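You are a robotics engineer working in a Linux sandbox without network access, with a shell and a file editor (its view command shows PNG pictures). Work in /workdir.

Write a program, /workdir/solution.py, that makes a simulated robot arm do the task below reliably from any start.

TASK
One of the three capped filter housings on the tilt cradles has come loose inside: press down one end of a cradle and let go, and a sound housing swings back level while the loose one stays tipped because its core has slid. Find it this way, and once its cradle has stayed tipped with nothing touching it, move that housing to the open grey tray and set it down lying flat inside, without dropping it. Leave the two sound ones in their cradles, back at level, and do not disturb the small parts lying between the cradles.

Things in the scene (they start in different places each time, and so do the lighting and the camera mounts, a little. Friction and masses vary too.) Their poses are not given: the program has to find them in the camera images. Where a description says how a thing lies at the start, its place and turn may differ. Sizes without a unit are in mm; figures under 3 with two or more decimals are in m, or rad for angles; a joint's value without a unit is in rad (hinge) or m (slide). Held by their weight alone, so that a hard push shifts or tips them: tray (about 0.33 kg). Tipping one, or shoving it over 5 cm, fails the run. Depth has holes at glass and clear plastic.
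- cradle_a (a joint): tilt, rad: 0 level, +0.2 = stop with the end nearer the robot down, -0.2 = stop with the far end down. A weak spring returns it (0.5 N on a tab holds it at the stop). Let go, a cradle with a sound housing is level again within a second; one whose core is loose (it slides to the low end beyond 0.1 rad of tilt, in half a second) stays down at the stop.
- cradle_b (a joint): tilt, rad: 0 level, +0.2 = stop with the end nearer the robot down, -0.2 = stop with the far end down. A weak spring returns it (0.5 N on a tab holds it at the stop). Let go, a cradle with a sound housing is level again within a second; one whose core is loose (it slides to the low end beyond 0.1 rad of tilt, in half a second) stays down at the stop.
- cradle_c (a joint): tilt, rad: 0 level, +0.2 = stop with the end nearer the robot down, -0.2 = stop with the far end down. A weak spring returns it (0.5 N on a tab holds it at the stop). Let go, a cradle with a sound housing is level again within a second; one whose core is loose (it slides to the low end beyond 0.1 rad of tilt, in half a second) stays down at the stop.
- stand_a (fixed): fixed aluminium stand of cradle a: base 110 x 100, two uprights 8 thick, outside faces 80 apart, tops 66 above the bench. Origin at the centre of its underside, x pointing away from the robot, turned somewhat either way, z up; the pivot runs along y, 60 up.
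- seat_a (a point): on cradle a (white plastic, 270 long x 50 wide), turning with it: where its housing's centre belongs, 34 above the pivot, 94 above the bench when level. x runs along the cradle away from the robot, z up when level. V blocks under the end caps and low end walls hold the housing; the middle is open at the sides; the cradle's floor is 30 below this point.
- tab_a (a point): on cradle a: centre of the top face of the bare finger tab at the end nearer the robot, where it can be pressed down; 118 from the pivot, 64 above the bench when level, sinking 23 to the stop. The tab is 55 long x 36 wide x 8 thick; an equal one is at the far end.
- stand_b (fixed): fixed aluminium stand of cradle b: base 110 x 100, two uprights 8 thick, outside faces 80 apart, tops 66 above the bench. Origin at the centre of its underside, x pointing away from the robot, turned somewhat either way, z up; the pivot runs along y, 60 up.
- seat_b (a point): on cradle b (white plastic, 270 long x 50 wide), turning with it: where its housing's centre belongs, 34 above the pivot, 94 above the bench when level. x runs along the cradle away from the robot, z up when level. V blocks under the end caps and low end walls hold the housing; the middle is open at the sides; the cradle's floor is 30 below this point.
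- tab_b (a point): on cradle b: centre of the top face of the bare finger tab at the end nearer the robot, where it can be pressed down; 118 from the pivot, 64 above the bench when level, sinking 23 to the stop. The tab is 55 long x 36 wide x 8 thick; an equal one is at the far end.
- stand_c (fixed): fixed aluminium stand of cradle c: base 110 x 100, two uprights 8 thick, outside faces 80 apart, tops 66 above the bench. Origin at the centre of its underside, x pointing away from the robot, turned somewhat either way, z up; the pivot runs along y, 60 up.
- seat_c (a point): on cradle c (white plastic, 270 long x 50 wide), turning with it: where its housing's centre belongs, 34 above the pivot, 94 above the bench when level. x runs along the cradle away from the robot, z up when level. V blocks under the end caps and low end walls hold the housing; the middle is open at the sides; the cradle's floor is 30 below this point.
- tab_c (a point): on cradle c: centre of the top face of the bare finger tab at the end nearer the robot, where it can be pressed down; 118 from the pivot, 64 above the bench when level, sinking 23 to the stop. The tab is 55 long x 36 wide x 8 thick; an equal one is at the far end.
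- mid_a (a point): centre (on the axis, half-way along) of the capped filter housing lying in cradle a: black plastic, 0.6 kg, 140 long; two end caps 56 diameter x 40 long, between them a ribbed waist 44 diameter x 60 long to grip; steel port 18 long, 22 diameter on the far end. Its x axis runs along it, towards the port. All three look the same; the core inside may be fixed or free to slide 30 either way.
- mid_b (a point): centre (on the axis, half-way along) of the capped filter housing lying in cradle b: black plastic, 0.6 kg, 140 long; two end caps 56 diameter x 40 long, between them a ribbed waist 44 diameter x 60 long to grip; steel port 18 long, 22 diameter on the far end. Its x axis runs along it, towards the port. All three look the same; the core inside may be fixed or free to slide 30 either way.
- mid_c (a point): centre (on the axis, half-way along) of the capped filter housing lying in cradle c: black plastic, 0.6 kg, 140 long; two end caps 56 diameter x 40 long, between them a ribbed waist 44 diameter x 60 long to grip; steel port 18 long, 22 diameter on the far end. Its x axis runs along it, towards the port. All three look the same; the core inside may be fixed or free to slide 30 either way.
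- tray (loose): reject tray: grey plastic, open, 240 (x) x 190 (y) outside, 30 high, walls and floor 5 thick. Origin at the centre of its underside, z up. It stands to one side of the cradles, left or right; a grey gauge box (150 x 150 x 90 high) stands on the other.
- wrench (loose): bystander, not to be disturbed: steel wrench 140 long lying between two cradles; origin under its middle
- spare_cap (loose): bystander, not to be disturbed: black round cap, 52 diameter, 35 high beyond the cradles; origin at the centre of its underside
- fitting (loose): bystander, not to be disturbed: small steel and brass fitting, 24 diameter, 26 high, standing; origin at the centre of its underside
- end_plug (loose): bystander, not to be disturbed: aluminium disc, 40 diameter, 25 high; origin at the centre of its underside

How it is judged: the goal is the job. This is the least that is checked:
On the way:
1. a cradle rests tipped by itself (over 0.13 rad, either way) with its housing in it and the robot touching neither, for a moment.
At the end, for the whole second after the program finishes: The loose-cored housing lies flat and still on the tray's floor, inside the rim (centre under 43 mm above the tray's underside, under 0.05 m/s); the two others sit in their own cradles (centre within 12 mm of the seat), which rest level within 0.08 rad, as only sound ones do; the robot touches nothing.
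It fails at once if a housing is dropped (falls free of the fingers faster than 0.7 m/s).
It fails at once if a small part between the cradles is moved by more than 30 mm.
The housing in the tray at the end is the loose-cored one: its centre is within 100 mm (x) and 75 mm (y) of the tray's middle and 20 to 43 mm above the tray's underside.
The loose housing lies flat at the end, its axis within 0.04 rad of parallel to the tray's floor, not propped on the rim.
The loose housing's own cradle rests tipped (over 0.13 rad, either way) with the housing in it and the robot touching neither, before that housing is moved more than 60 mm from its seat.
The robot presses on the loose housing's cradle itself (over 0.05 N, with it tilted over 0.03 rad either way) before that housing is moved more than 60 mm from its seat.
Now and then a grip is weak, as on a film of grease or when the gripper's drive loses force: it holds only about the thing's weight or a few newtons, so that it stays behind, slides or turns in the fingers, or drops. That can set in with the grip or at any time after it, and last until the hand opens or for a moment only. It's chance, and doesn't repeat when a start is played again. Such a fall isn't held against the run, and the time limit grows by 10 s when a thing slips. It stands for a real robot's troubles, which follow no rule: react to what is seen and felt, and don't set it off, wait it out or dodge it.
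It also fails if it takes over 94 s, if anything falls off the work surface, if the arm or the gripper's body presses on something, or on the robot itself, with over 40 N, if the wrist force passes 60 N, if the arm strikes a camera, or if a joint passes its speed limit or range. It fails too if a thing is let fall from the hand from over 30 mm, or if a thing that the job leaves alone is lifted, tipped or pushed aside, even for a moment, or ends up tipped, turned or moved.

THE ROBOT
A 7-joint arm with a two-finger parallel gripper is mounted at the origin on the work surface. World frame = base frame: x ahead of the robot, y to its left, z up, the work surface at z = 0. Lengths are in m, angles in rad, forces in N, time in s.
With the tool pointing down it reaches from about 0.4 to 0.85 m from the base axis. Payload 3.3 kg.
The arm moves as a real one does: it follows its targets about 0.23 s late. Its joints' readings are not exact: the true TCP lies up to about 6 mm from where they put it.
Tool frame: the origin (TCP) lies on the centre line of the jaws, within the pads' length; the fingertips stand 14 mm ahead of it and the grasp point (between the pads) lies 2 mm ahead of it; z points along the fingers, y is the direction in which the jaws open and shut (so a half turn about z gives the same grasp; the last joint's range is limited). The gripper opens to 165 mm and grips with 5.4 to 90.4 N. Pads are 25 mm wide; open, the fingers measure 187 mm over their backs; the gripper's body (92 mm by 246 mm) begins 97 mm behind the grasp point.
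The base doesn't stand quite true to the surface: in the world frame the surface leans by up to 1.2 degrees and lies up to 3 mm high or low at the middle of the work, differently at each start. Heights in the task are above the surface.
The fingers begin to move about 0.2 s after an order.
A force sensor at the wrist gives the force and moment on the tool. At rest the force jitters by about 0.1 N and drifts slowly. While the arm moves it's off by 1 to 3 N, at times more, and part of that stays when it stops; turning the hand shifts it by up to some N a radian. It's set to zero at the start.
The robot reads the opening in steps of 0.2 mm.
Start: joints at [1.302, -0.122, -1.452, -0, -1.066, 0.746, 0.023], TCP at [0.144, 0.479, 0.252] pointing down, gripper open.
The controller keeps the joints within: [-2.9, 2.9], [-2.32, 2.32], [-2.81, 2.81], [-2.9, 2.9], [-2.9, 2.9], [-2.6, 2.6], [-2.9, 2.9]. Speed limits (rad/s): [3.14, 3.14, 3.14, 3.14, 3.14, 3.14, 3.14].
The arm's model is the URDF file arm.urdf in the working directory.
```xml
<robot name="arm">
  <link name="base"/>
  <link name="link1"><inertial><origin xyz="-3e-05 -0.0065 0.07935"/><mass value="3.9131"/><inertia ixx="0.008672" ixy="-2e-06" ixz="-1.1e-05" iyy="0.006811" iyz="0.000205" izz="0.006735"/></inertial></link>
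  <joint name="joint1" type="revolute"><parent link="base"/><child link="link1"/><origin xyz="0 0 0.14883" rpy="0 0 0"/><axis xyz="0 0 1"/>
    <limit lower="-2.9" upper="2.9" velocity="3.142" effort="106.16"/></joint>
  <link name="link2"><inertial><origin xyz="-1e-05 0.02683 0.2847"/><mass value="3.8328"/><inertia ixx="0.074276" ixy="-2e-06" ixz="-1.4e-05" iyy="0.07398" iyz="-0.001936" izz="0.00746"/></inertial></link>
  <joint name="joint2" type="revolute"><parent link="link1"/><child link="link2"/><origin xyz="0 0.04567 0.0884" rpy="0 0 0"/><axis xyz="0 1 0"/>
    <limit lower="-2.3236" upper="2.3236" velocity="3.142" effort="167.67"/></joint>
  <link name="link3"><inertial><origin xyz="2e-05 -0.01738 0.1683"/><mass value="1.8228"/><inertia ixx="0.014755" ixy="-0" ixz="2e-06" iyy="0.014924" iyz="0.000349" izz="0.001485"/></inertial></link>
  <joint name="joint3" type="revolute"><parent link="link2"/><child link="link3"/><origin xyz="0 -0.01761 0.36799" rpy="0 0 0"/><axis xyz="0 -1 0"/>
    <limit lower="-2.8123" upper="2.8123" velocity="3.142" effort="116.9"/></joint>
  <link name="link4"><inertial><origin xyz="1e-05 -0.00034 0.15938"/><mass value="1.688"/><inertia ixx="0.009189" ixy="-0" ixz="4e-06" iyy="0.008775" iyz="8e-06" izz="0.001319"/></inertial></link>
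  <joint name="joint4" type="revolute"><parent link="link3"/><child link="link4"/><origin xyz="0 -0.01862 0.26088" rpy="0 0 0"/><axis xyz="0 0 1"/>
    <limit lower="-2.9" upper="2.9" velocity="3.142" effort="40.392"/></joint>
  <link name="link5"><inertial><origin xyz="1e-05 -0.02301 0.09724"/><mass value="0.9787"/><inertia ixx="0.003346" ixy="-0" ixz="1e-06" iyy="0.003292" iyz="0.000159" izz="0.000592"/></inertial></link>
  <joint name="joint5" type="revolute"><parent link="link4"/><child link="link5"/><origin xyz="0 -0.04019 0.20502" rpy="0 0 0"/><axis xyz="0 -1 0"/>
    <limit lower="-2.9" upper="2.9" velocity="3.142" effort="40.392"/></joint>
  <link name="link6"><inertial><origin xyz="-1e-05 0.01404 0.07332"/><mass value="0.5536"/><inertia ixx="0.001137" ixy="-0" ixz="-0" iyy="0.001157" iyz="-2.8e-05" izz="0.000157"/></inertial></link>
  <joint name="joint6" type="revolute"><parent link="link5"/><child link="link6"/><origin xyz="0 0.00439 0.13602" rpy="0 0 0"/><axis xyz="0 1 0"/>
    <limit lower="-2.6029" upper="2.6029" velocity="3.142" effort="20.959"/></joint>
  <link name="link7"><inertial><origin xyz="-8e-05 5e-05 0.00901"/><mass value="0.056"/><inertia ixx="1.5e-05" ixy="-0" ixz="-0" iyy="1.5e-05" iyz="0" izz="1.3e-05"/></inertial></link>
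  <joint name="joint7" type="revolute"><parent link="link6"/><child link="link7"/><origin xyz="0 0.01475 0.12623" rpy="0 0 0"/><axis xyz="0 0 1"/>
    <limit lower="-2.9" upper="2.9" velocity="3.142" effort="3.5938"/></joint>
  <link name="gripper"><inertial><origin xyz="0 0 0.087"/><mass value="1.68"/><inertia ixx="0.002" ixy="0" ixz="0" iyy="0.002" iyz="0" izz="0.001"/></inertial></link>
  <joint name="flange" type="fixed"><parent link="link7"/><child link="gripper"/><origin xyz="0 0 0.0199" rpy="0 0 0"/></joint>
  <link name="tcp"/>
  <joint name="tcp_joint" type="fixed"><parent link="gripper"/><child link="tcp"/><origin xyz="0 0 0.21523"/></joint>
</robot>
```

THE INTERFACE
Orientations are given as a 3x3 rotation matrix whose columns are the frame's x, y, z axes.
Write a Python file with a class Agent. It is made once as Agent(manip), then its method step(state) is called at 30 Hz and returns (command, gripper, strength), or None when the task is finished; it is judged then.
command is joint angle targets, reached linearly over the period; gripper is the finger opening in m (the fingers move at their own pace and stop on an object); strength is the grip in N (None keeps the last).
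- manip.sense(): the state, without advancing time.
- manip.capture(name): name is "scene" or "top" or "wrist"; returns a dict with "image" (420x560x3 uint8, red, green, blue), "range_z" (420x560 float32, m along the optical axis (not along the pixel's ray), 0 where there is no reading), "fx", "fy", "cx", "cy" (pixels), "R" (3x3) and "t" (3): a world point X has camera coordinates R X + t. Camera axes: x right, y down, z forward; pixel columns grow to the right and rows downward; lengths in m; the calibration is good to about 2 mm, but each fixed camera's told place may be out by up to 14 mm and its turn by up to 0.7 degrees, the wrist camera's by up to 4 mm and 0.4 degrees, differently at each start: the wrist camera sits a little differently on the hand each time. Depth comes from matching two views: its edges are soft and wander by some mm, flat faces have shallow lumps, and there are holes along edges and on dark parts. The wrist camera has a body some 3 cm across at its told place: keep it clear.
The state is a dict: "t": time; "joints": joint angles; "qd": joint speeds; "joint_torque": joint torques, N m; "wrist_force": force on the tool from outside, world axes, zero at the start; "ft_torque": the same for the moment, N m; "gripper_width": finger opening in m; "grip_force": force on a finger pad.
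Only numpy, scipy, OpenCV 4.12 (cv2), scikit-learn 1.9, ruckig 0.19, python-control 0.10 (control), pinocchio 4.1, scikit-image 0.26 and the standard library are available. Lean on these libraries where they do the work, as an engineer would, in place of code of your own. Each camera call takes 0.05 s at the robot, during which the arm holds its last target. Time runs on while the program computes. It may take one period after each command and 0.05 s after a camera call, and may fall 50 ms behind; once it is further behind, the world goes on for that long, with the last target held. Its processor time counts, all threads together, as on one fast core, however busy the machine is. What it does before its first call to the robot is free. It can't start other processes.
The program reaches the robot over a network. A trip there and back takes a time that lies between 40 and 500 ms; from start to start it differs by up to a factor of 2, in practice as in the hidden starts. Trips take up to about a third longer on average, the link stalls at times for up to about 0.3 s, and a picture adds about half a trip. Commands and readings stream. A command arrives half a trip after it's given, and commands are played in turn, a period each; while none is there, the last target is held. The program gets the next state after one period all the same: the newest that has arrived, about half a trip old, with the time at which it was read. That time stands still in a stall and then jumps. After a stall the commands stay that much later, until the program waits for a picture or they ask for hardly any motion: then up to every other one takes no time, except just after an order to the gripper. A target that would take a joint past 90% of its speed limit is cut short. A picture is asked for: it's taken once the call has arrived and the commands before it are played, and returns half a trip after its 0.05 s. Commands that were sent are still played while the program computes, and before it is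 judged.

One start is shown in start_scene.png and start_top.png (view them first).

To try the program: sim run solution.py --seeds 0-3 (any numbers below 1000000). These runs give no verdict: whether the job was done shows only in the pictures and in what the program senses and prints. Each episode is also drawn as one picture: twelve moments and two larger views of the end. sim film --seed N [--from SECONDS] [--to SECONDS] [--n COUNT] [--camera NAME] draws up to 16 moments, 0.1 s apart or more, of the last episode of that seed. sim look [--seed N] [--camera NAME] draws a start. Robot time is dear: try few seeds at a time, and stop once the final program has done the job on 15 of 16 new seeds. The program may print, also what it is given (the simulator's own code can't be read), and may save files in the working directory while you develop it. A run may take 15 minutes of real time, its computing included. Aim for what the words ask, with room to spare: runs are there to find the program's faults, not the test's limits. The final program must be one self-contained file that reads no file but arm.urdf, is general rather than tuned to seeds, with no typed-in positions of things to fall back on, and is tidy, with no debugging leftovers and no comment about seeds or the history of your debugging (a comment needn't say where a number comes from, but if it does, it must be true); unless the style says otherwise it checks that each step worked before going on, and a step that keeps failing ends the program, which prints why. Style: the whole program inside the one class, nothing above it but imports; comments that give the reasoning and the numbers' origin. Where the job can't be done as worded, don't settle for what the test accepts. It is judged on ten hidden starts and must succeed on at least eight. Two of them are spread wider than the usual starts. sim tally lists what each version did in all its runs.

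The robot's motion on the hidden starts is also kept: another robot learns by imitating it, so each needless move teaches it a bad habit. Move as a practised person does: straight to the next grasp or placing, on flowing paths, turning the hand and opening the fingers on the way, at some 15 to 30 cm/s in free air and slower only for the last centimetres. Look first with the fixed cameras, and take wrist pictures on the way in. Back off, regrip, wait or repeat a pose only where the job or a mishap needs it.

View /workdir/start_scene.png

View /workdir/start_top.png

```bash
cd /workdir; ls -la; sim --help; sim run --help; sim look --help; sim film --help; nproc; python -V
```

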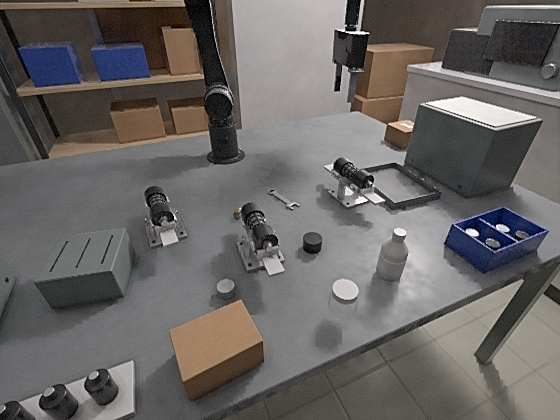

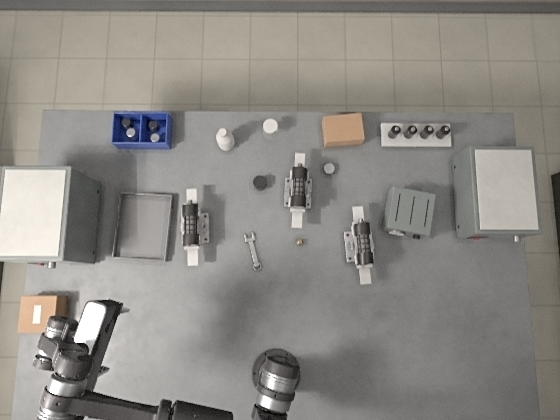

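```text
total 656
drwxr-xr-x  3 agent agent   4096 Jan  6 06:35 .
drwxr-xr-x 23 root  root    4096 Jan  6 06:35 ..
-rw-r--r--  1 agent agent   3474 Jan  1  1970 arm.urdf
drwxr-xr-x  2 agent agent   4096 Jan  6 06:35 pics
-rw-r--r--  1 agent agent 362811 Jan  1  1970 start_scene.png
-rw-r--r--  1 agent agent 287538 Jan  1  1970 start_top.png
usage: sim [-h] {run,look,film,tally} ...

positional arguments:
  {run,look,film,tally}

options:
  -h, --help            show this help message and exit
usage: sim run [-h] [--seeds SEEDS] [--film] program

positional arguments:
  program

options:
  -h, --help     show this help message and exit
  --seeds SEEDS
  --film
usage: sim look [-h] [--seed SEED] [--camera CAMERA]

options:
  -h, --help       show this help message and exit
  --seed SEED
  --camera CAMERA
usage: sim film [-h] [--seed SEED] [--from START] [--to STOP] [--n N]
                [--camera CAMERA]

options:
  -h, --help       show this help message and exit
  --seed SEED
  --from START
  --to STOP
  --n N
  --camera CAMERA
4
Python 3.13.15
```

```bash
cd /workdir; mkdir -p dev; cat > dev/grab.py <<'E'
import numpy as np, pickle, time, os
class Agent:
    def __init__(s,m):
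        s.m=m
        d={'s0':m.sense()}
        for c in ('top','scene','wrist'):
            d[c]=m.capture(c); print(c,m.sense()['t'],d[c]['t'],d[c]['fx'])
        d['top2']=m.capture('top')
        n=len([f for f in os.listdir('dev') if f.startswith('g_')])
        pickle.dump(d,open('dev/g_%d.pkl'%time.time_ns(),'wb'))
        print(d['s0'])
    def step(s,st): return None
E
sim run dev/grab.py --seeds 0-5; ls dev pics; sim tally
```

```text
seed 0: ran (1.94 s)
  peaks (forces smoothed over 0.04 s; joint_speed as a share of its limit): {'wrist_N': 0.11, 'joint_speed': 0.0}
  printed:
    top 0.1167 [-0.00488168  0.56950117  1.49040985] 434.2584006806386
    scene 0.2833 [-0.21468666 -0.22890119  1.27523905] 295.54721845734497
    wrist 0.4417 [0.00924604 0.44880582 0.5833799 ] 346.7760193975787
    {'t': 0.0, 'joints': array([ 1.30394106e+00, -1.20104272e-01, -1.45449690e+00,  4.68227705e-05,
           -1.06716270e+00,  7.43825892e-01,  2.31438683e-02]), 'qd': array([-0.00120237,  0.00010985, -0.00179091,  0.0003425 ,  0.00102682,
            0.00163801,  0.0004283 ]), 'joint_torque': array([ -0.11318712, -23.00250821,  26.60767719,  -1.69427546,
             2.41311907,   0.14920871,   0.04838324]), 'wrist_force': array([0., 0., 0.]), 'ft_torque': array([-0.0020536 , -0.00132834, -0.00308894]), 'grip_force': 0.0, 'gripper_width': 0.165242}
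seed 1: ran (1.89 s)
  peaks (forces smoothed over 0.04 s; joint_speed as a share of its limit): {'wrist_N': 0.06, 'joint_speed': 0.0}
  printed:
    top 0.1167 [0.02543167 0.55379819 1.5132592 ] 434.2584006806386
    scene 0.2667 [-0.23794062 -0.21625247  1.2671042 ] 295.54721845734497
    wrist 0.4083 [0.00917665 0.44810777 0.58371577] 346.7760193975787
    {'t': 0.0, 'joints': array([ 1.30400889e+00, -1.20124908e-01, -1.45448021e+00,  4.31234808e-05,
           -1.06708797e+00,  7.44908879e-01,  2.30462041e-02]), 'qd': array([-0.0011683 ,  0.00064248,  0.0009097 ,  0.00086252,  0.00094058,
            0.00159146,  0.00089983]), 'joint_torque': array([ -0.48394208, -22.39135348,  26.60788189,  -1.70577405,
             2.52773755,   0.0807035 ,   0.04777824]), 'wrist_force': array([0., 0., 0.]), 'ft_torque': array([ 0.00304819, -0.00697413,  0.00206337]), 'grip_force': 0.0, 'gripper_width': 0.165242}
seed 2: ran (1.79 s)
  peaks (forces smoothed over 0.04 s; joint_speed as a share of its limit): {'wrist_N': 0.01, 'joint_speed': 0.0}
  printed:
    top 0.1 [-0.01693422  0.57446398  1.51364851] 434.2584006806386
    scene 0.225 [-0.19982358 -0.24965264  1.27320398] 295.54721845734497
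    wrist 0.35 [0.00930402 0.45022469 0.58387643] 346.7760193975787
    {'t': 0.0, 'joints': array([ 1.30175711e+00, -1.20092625e-01, -1.45204387e+00,  3.34693141e-05,
           -1.06718299e+00,  7.43838912e-01,  2.32168645e-02]), 'qd': array([ 8.02976591e-04,  4.58681389e-04,  1.09456874e-03, -9.63165092e-04,
            4.52427632e-04, -3.32496028e-05,  1.61444963e-04]), 'joint_torque': array([-3.84584382e-02, -2.31211290e+01,  3.08237944e+01, -1.65268275e+00,
            2.43860943e+00,  1.57811852e-01, -8.23535486e-03]), 'wrist_force': array([0., 0., 0.]), 'ft_torque': array([ 0.00076768,  0.00400502, -0.00218128]), 'grip_force': 0.0, 'gripper_width': 0.165242}
seed 3: ran (1.85 s)
  peaks (forces smoothed over 0.04 s; joint_speed as a share of its limit): {'wrist_N': 0.12, 'joint_speed': 0.0}
  printed:
    top 0.1083 [-0.00687622  0.54468795  1.51273644] 434.2584006806386
    scene 0.2333 [-0.20543776 -0.26655624  1.27058593] 295.54721845734497
    wrist 0.3833 [0.00959377 0.44881987 0.58337762] 346.7760193975787
    {'t': 0.0, 'joints': array([ 1.30228423e+00, -1.20100822e-01, -1.45450714e+00,  4.54546838e-05,
           -1.06714587e+00,  7.43839718e-01,  2.38343866e-02]), 'qd': array([ 3.02422858e-04,  1.43108919e-03, -9.55040613e-04, -5.08746782e-04,
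            3.42219282e-04, -9.83813501e-04,  1.87397345e-05]), 'joint_torque': array([  2.19752363, -22.97815473,  26.57619257,  -1.5662088 ,
             2.42784085,   0.18397857,   0.08329485]), 'wrist_force': array([0., 0., 0.]), 'ft_torque': array([-0.00202871, -0.00282027, -0.00431268]), 'grip_force': 0.0, 'gripper_width': 0.165242}
seed 4: ran (1.84 s)
  peaks (forces smoothed over 0.04 s; joint_speed as a share of its limit): {'wrist_N': 0.06, 'joint_speed': 0.0}
  printed:
    top 0.1083 [0.00975113 0.56228141 1.50901459] 434.2584006806386
    scene 0.2333 [-0.21658358 -0.1861094   1.28765556] 295.54721845734497
    wrist 0.375 [0.00976235 0.44854024 0.58352375] 346.7760193975787
    {'t': 0.0, 'joints': array([ 1.30397552e+00, -1.20130356e-01, -1.45447652e+00,  5.43581664e-05,
           -1.06708901e+00,  7.44305091e-01,  2.41995448e-02]), 'qd': array([-4.38471452e-04, -8.64798211e-05, -5.82697635e-04,  3.21589358e-04,
           -4.34977029e-04, -2.24521048e-04,  1.79152191e-04]), 'joint_torque': array([-3.11761129e-01, -2.24390765e+01,  2.65398273e+01, -1.71548033e+00,
            2.47321337e+00,  1.20473803e-01, -2.09453683e-02]), 'wrist_force': array([0., 0., 0.]), 'ft_torque': array([ 0.00801044, -0.00575343,  0.0086023 ]), 'grip_force': 0.0, 'gripper_width': 0.165242}
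seed 5: ran (1.77 s)
  peaks (forces smoothed over 0.04 s; joint_speed as a share of its limit): {'wrist_N': 0.01, 'joint_speed': 0.0}
  printed:
    top 0.0917 [1.18602159e-03 5.54306649e-01 1.49420411e+00] 434.2584006806386
    scene 0.2083 [-0.21427178 -0.23495218  1.27652958] 295.54721845734497
    wrist 0.3333 [0.00899967 0.45021822 0.58387904] 346.7760193975787
    {'t': 0.0, 'joints': array([ 1.30395202e+00, -1.20096368e-01, -1.45204563e+00,  2.61961496e-05,
           -1.06718231e+00,  7.43819182e-01,  2.25910196e-02]), 'qd': array([-0.00057994, -0.00118089,  0.00077965, -0.00010505,  0.00043317,
           -0.00196182, -0.00064776]), 'joint_torque': array([ -0.09900111, -23.24827924,  30.87352939,  -1.76230378,
             2.39515913,   0.15378186,   0.06977735]), 'wrist_force': array([0., 0., 0.]), 'ft_torque': array([-0.00067697,  0.00181205,  0.00290473]), 'grip_force': 0.0, 'gripper_width': 0.165242}
6 run
dev:
g_1799217377474292766.pkl
g_1799217377713265752.pkl
g_1799217378345818741.pkl
g_1799217378438499562.pkl
g_1799217385230401267.pkl
g_1799217385940664443.pkl
grab.py

pics:
version 1, dev/grab.py: 6 runs, on seeds 0-5; peak wrist force 0 N, highest fall 0 mm, largest shift of a thing to be left alone 0 mm
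The program as it stands hasn't run.
```

```bash
cd /workdir; cat > dev/v.py <<'E'
import numpy as np,pickle,glob,cv2
np.set_printoptions(precision=4,suppress=True)
fs=sorted(glob.glob('dev/g_*.pkl'))
def cloud(c):
    z=c['range_z'];v,u=np.mgrid[:420,:560]
    P=np.stack([(u-c['cx'])/c['fx']*z,(v-c['cy'])/c['fy']*z,z],-1)
    return (P-c['t'])@c['R']
rows=[];rows2=[]
for f in fs:
    d=pickle.load(open(f,'rb'))
    for k in('top','scene','wrist'):
        c=d[k]; print(k,-c['R'].T@c['t'],c['R'][2],c['R'][0],c['cx'],c['cy'])
    c=d['top'];W=cloud(c)
    h=cv2.applyColorMap(np.clip((W[...,2]+.03)/.18*255,0,255).astype('u1'),cv2.COLORMAP_TURBO);h[c['range_z']==0]=0
    r=np.hstack([c['image'][110:320,60:500,::-1],h[110:320,60:500]])
    rows.append(cv2.resize(r,None,fx=2,fy=2,interpolation=cv2.INTER_NEAREST))
    c=d['scene'];W=cloud(c)
    h=cv2.applyColorMap(np.clip((W[...,2]+.03)/.18*255,0,255).astype('u1'),cv2.COLORMAP_TURBO);h[c['range_z']==0]=0
    rows2.append(np.hstack([c['image'][...,::-1],h,d['wrist']['image'][...,::-1]]))
cv2.imwrite('dev/a.png',np.vstack(rows[:3]));cv2.imwrite('dev/b.png',np.vstack(rows[3:]));cv2.imwrite('dev/c.png',np.vstack(rows2[:3]))
E
python dev/v.py
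```

View /workdir/dev/a.png

View /workdir/dev/b.png

View /workdir/dev/c.png

```text
top [ 0.2847 -0.0046  1.5938] [ 0.185  -0.0038 -0.9827] [ 0.0106 -0.9999  0.0058] 278.6110795626044 208.07204988556944
scene [ 1.1673 -0.252   0.5452] [-0.7516  0.3007 -0.5871] [ 0.3719  0.9283 -0.0007] 277.64451502672847 206.2354238456033
wrist [0.1603 0.5644 0.4466] [-0.0743 -0.2493 -0.9656] [ 0.9573 -0.2892  0.001 ] 275.68938502750194 209.20082386201034
top [ 0.2719 -0.0071  1.5846] [ 0.1748  0.0082 -0.9846] [ 0.0235 -0.9997 -0.0042] 278.6110795626044 208.07204988556944
scene [ 1.1606 -0.2626  0.5582] [-0.7338  0.3082 -0.6054] [0.3833 0.9236 0.0056] 277.64451502672847 206.2354238456033
wrist [0.1599 0.5641 0.4451] [-0.075  -0.2516 -0.9649] [ 0.9572 -0.2893  0.0011] 275.68938502750194 209.20082386201034
top [0.2983 0.0066 1.5838] [ 0.1642  0.0047 -0.9864] [-0.0201 -0.9998 -0.0081] 278.6110795626044 208.07204988556944
scene [ 1.1683 -0.2792  0.5157] [-0.758   0.3517 -0.5492] [0.4197 0.9077 0.002 ] 277.64451502672847 206.2354238456033
wrist [0.1589 0.5642 0.445 ] [-0.0746 -0.2527 -0.9647] [ 0.958  -0.2869  0.0011] 275.68938502750194 209.20082386201034
top [ 0.3009 -0.0258  1.5667] [ 0.1743  0.0084 -0.9847] [-0.013  -0.9999 -0.0109] 278.6110795626044 208.07204988556944
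scene [ 1.1533 -0.2648  0.5697] [-0.7405  0.3239 -0.5888] [0.389  0.9211 0.0175] 277.64451502672847 206.2354238456033
wrist [0.1589 0.5644 0.4451] [-0.0744 -0.2518 -0.9649] [ 0.9579 -0.287   0.0011] 275.68938502750194 209.20082386201034
top [ 0.2886 -0.0134  1.5673] [ 0.1722  0.0016 -0.9851] [-0.0214 -0.9998 -0.0054] 278.6110795626044 208.07204988556944
scene [ 1.1635 -0.2758  0.5485] [-0.7469  0.333  -0.5755] [0.3896 0.9206 0.0271] 277.64451502672847 206.2354238456033
wrist [0.159  0.5647 0.4466] [-0.0736 -0.2495 -0.9656] [ 0.9581 -0.2865  0.001 ] 275.68938502750194 209.20082386201034
top [ 0.2948 -0.003   1.5832] [ 0.1717  0.0107 -0.9851] [ 0.0077 -0.9999 -0.0095] 278.6110795626044 208.07204988556944
scene [ 1.174  -0.2349  0.5533] [-0.7748  0.3053 -0.5536] [ 0.3796  0.9249 -0.0212] 277.64451502672847 206.2354238456033
wrist [0.159  0.5643 0.4451] [-0.0747 -0.252  -0.9648] [ 0.9576 -0.288   0.0011] 275.68938502750194 209.20082386201034
```

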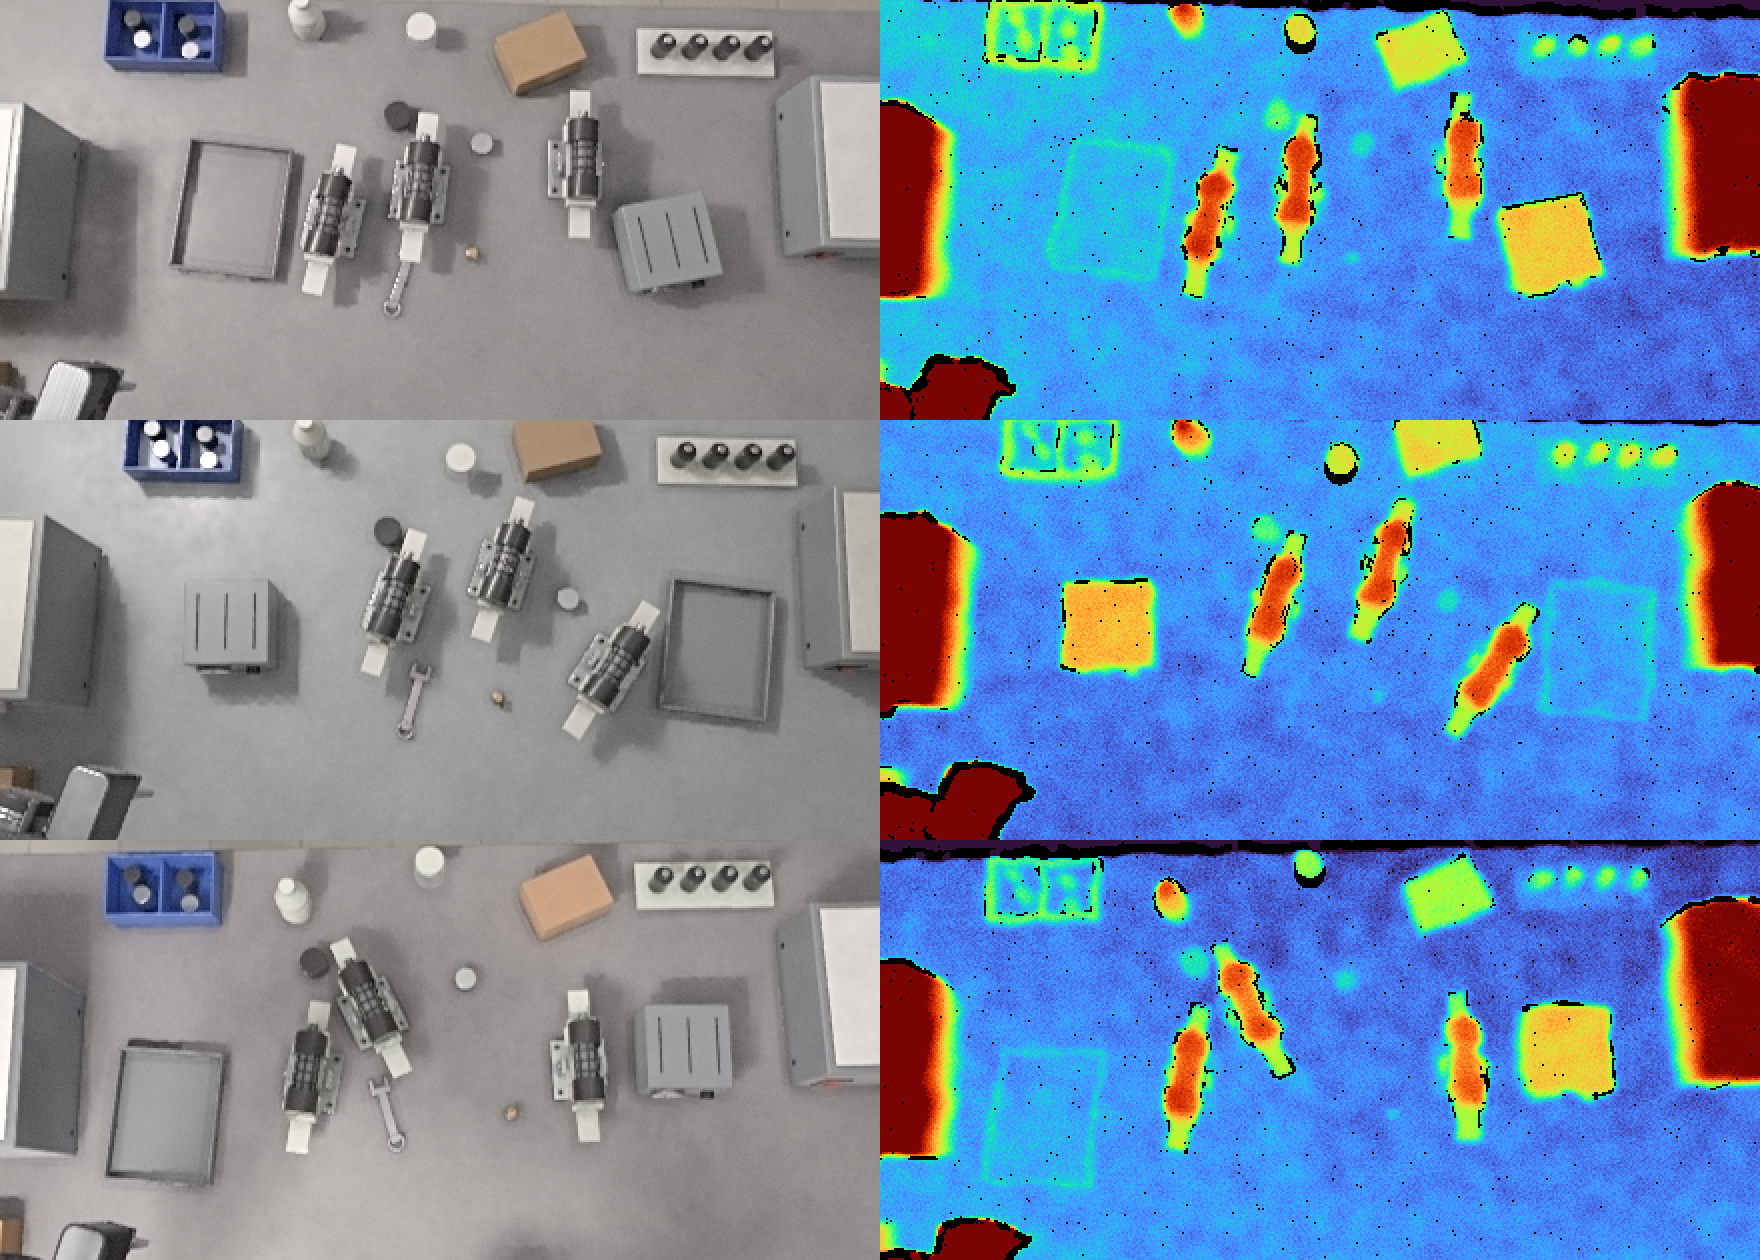

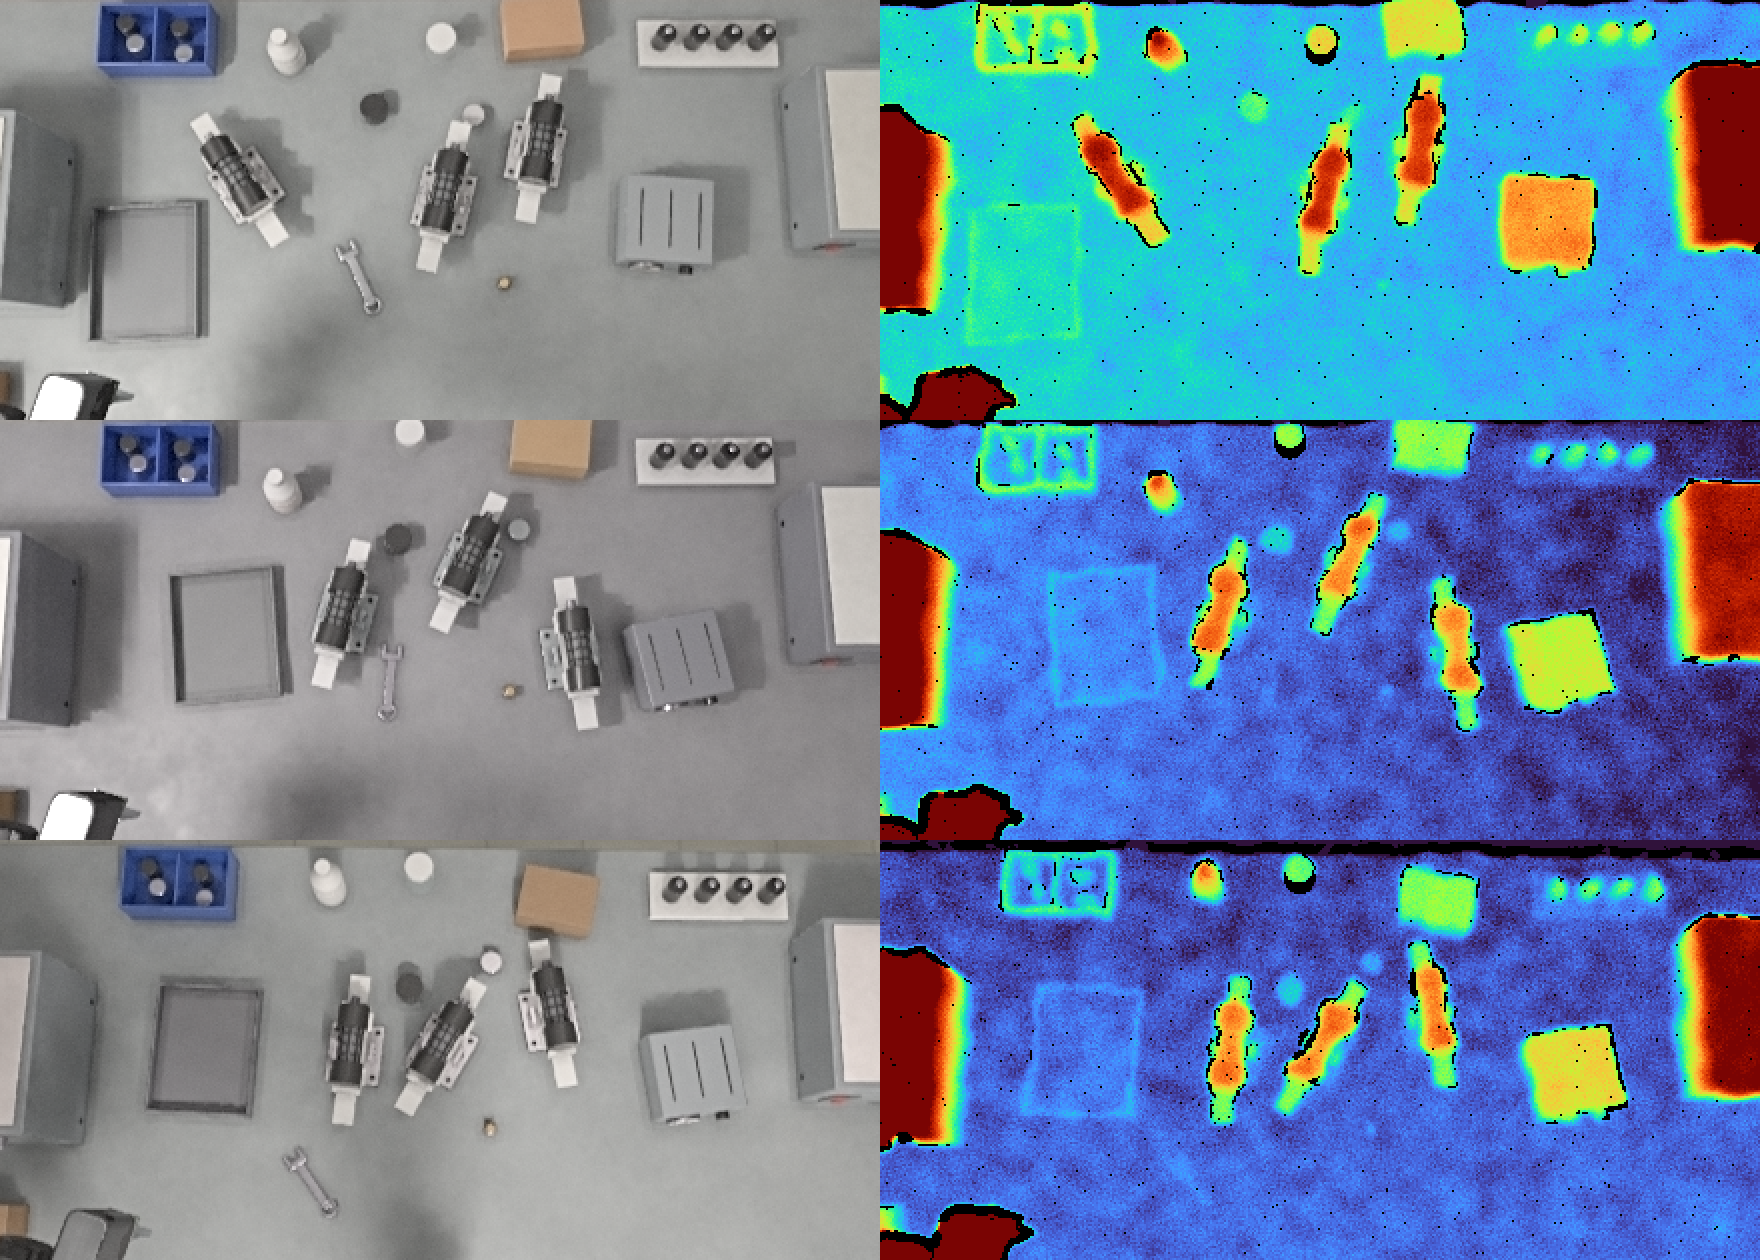

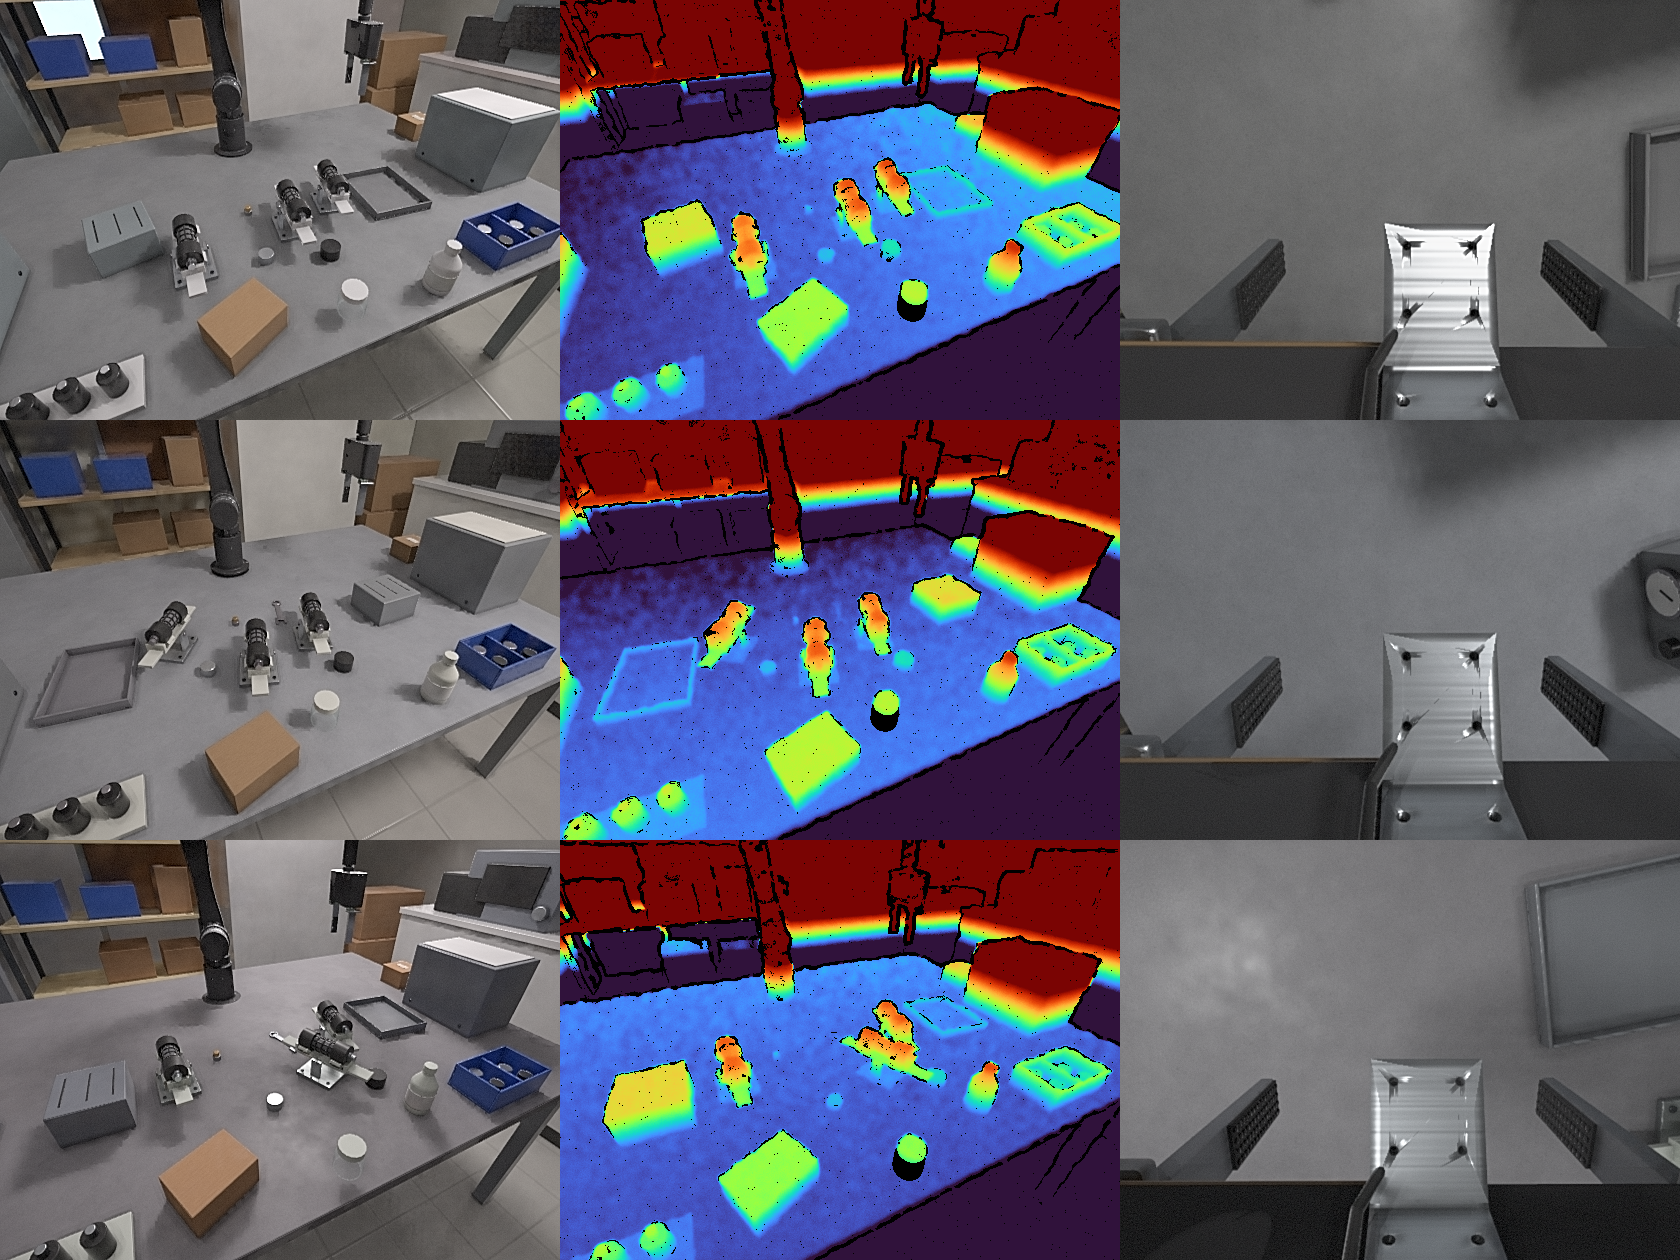

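```bash
cd /workdir; cat > dev/w.py <<'E'
import numpy as np,pickle,glob,cv2,pinocchio as pin
np.set_printoptions(precision=4,suppress=True,linewidth=150)
fs=sorted(glob.glob('dev/g_*.pkl'))
m=pin.buildModelFromUrdf('arm.urdf');D=m.createData();fid=m.getFrameId('tcp')
def cloud(c):
    z=c['range_z'];v,u=np.mgrid[:420,:560]
    P=np.stack([(u-c['cx'])/c['fx']*z,(v-c['cy'])/c['fy']*z,z],-1)
    return (P-c['t'])@c['R']
rows=[]
for f in fs:
    d=pickle.load(open(f,'rb'));c=d['wrist']
    pin.framesForwardKinematics(m,D,d['s0']['joints']);T=D.oMf[fid]
    print(T.translation,T.rotation.T@(-c['R'].T@c['t']-T.translation),(c['R']@T.rotation).ravel())
    L=(cloud(c)-T.translation)@T.rotation
    h=cv2.applyColorMap(np.clip((c['range_z'])/.5*255,0,255).astype('u1'),cv2.COLORMAP_TURBO);h[c['range_z']==0]=0
    rows.append(np.hstack([c['image'][...,::-1],h]))
    for v,u in((240,320),(300,320),(380,320),(380,100),(270,150),(270,440)): print('   ',v,u,c['range_z'][v,u],L[v,u])
print(T.rotation)
cv2.imwrite('dev/a.png',np.vstack(rows[:3]))
E
python dev/w.py
```

View /workdir/dev/a.png

```text
[0.1441 0.479  0.2512] [-0.0862  0.0091 -0.1955] [ 0.0012 -1.     -0.001   0.9659  0.0014 -0.2588  0.2588 -0.0007  0.9659]
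    240 320 0.08460161 [-0.057  -0.0018 -0.1158]
    300 320 0.08236508 [-0.044  -0.0015 -0.1216]
    380 320 0.078102894 [-0.0288 -0.0009 -0.1301]
    380 100 0.08129607 [-0.0265  0.0503 -0.1273]
    270 150 0.19899927 [-0.0011  0.0811 -0.0123]
    270 440 0.1981692 [-0.0012 -0.0849 -0.0132]
[0.1436 0.4782 0.2499] [-0.0862  0.0091 -0.1955] [ 0.0011 -1.     -0.001   0.9659  0.0013 -0.2589  0.2589 -0.0007  0.9659]
    240 320 0.08126029 [-0.0581 -0.0013 -0.1189]
    300 320 0.07970277 [-0.0454 -0.0011 -0.124 ]
    380 320 0.07361882 [-0.0321 -0.0003 -0.1338]
    380 100 0.07739614 [-0.0294  0.0483 -0.1306]
    270 150 0.19968212 [-0.0007  0.0814 -0.0116]
    270 440 0.0 [-0.0862  0.0091 -0.1955]
[0.1427 0.4781 0.2499] [-0.0862  0.0091 -0.1955] [ 0.0011 -1.     -0.001   0.9659  0.0014 -0.2589  0.2589 -0.0007  0.9659]
    240 320 0.08291026 [-0.0576 -0.0016 -0.1174]
    300 320 0.08166288 [-0.0444 -0.0014 -0.1222]
    380 320 0.074356444 [-0.0315 -0.0004 -0.1332]
    380 100 0.08018541 [-0.0273  0.0497 -0.1283]
    270 150 0.20708117 [ 0.0024  0.084  -0.0048]
    270 440 0.190098 [-0.0047 -0.0811 -0.0206]
[0.1428 0.4785 0.2499] [-0.0862  0.0091 -0.1955] [ 0.0011 -1.     -0.001   0.9659  0.0013 -0.2589  0.2589 -0.0007  0.9659]
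    240 320 0.08290025 [-0.0576 -0.0015 -0.1174]
    300 320 0.08190206 [-0.0442 -0.0014 -0.122 ]
    380 320 0.07563667 [-0.0306 -0.0006 -0.1321]
    380 100 0.081821084 [-0.0261  0.0505 -0.1269]
    270 150 0.19647059 [-0.0021  0.0802 -0.0146]
    270 440 0.19687323 [-0.0017 -0.0843 -0.0144]
[0.143  0.4793 0.2512] [-0.0862  0.0091 -0.1955] [ 0.0012 -1.     -0.001   0.9659  0.0014 -0.2589  0.2589 -0.0007  0.9659]
    240 320 0.08409091 [-0.0572 -0.0017 -0.1163]
    300 320 0.080455236 [-0.045  -0.0012 -0.1233]
    380 320 0.06768881 [-0.0364  0.0004 -0.1388]
    380 100 0.07460338 [-0.0314  0.0469 -0.133 ]
    270 150 0.1982061 [-0.0014  0.0808 -0.013 ]
    270 440 0.19769348 [-0.0014 -0.0847 -0.0137]
[0.1428 0.4784 0.2499] [-0.0862  0.0091 -0.1955] [ 0.0012 -1.     -0.001   0.9659  0.0014 -0.2589  0.2589 -0.0007  0.9659]
    240 320 0.08519192 [-0.0568 -0.0019 -0.1152]
    300 320 0.083455205 [-0.0434 -0.0016 -0.1206]
    380 320 0.07224345 [-0.0331 -0.0002 -0.135 ]
    380 100 0.07799762 [-0.0289  0.0486 -0.1301]
    270 150 0.2007011 [-0.0003  0.0817 -0.0107]
    270 440 0.19763172 [-0.0014 -0.0847 -0.0137]
[[-0.2869 -0.958  -0.0011]
 [-0.9579  0.2869 -0.004 ]
 [ 0.0041 -0.     -1.    ]]
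```

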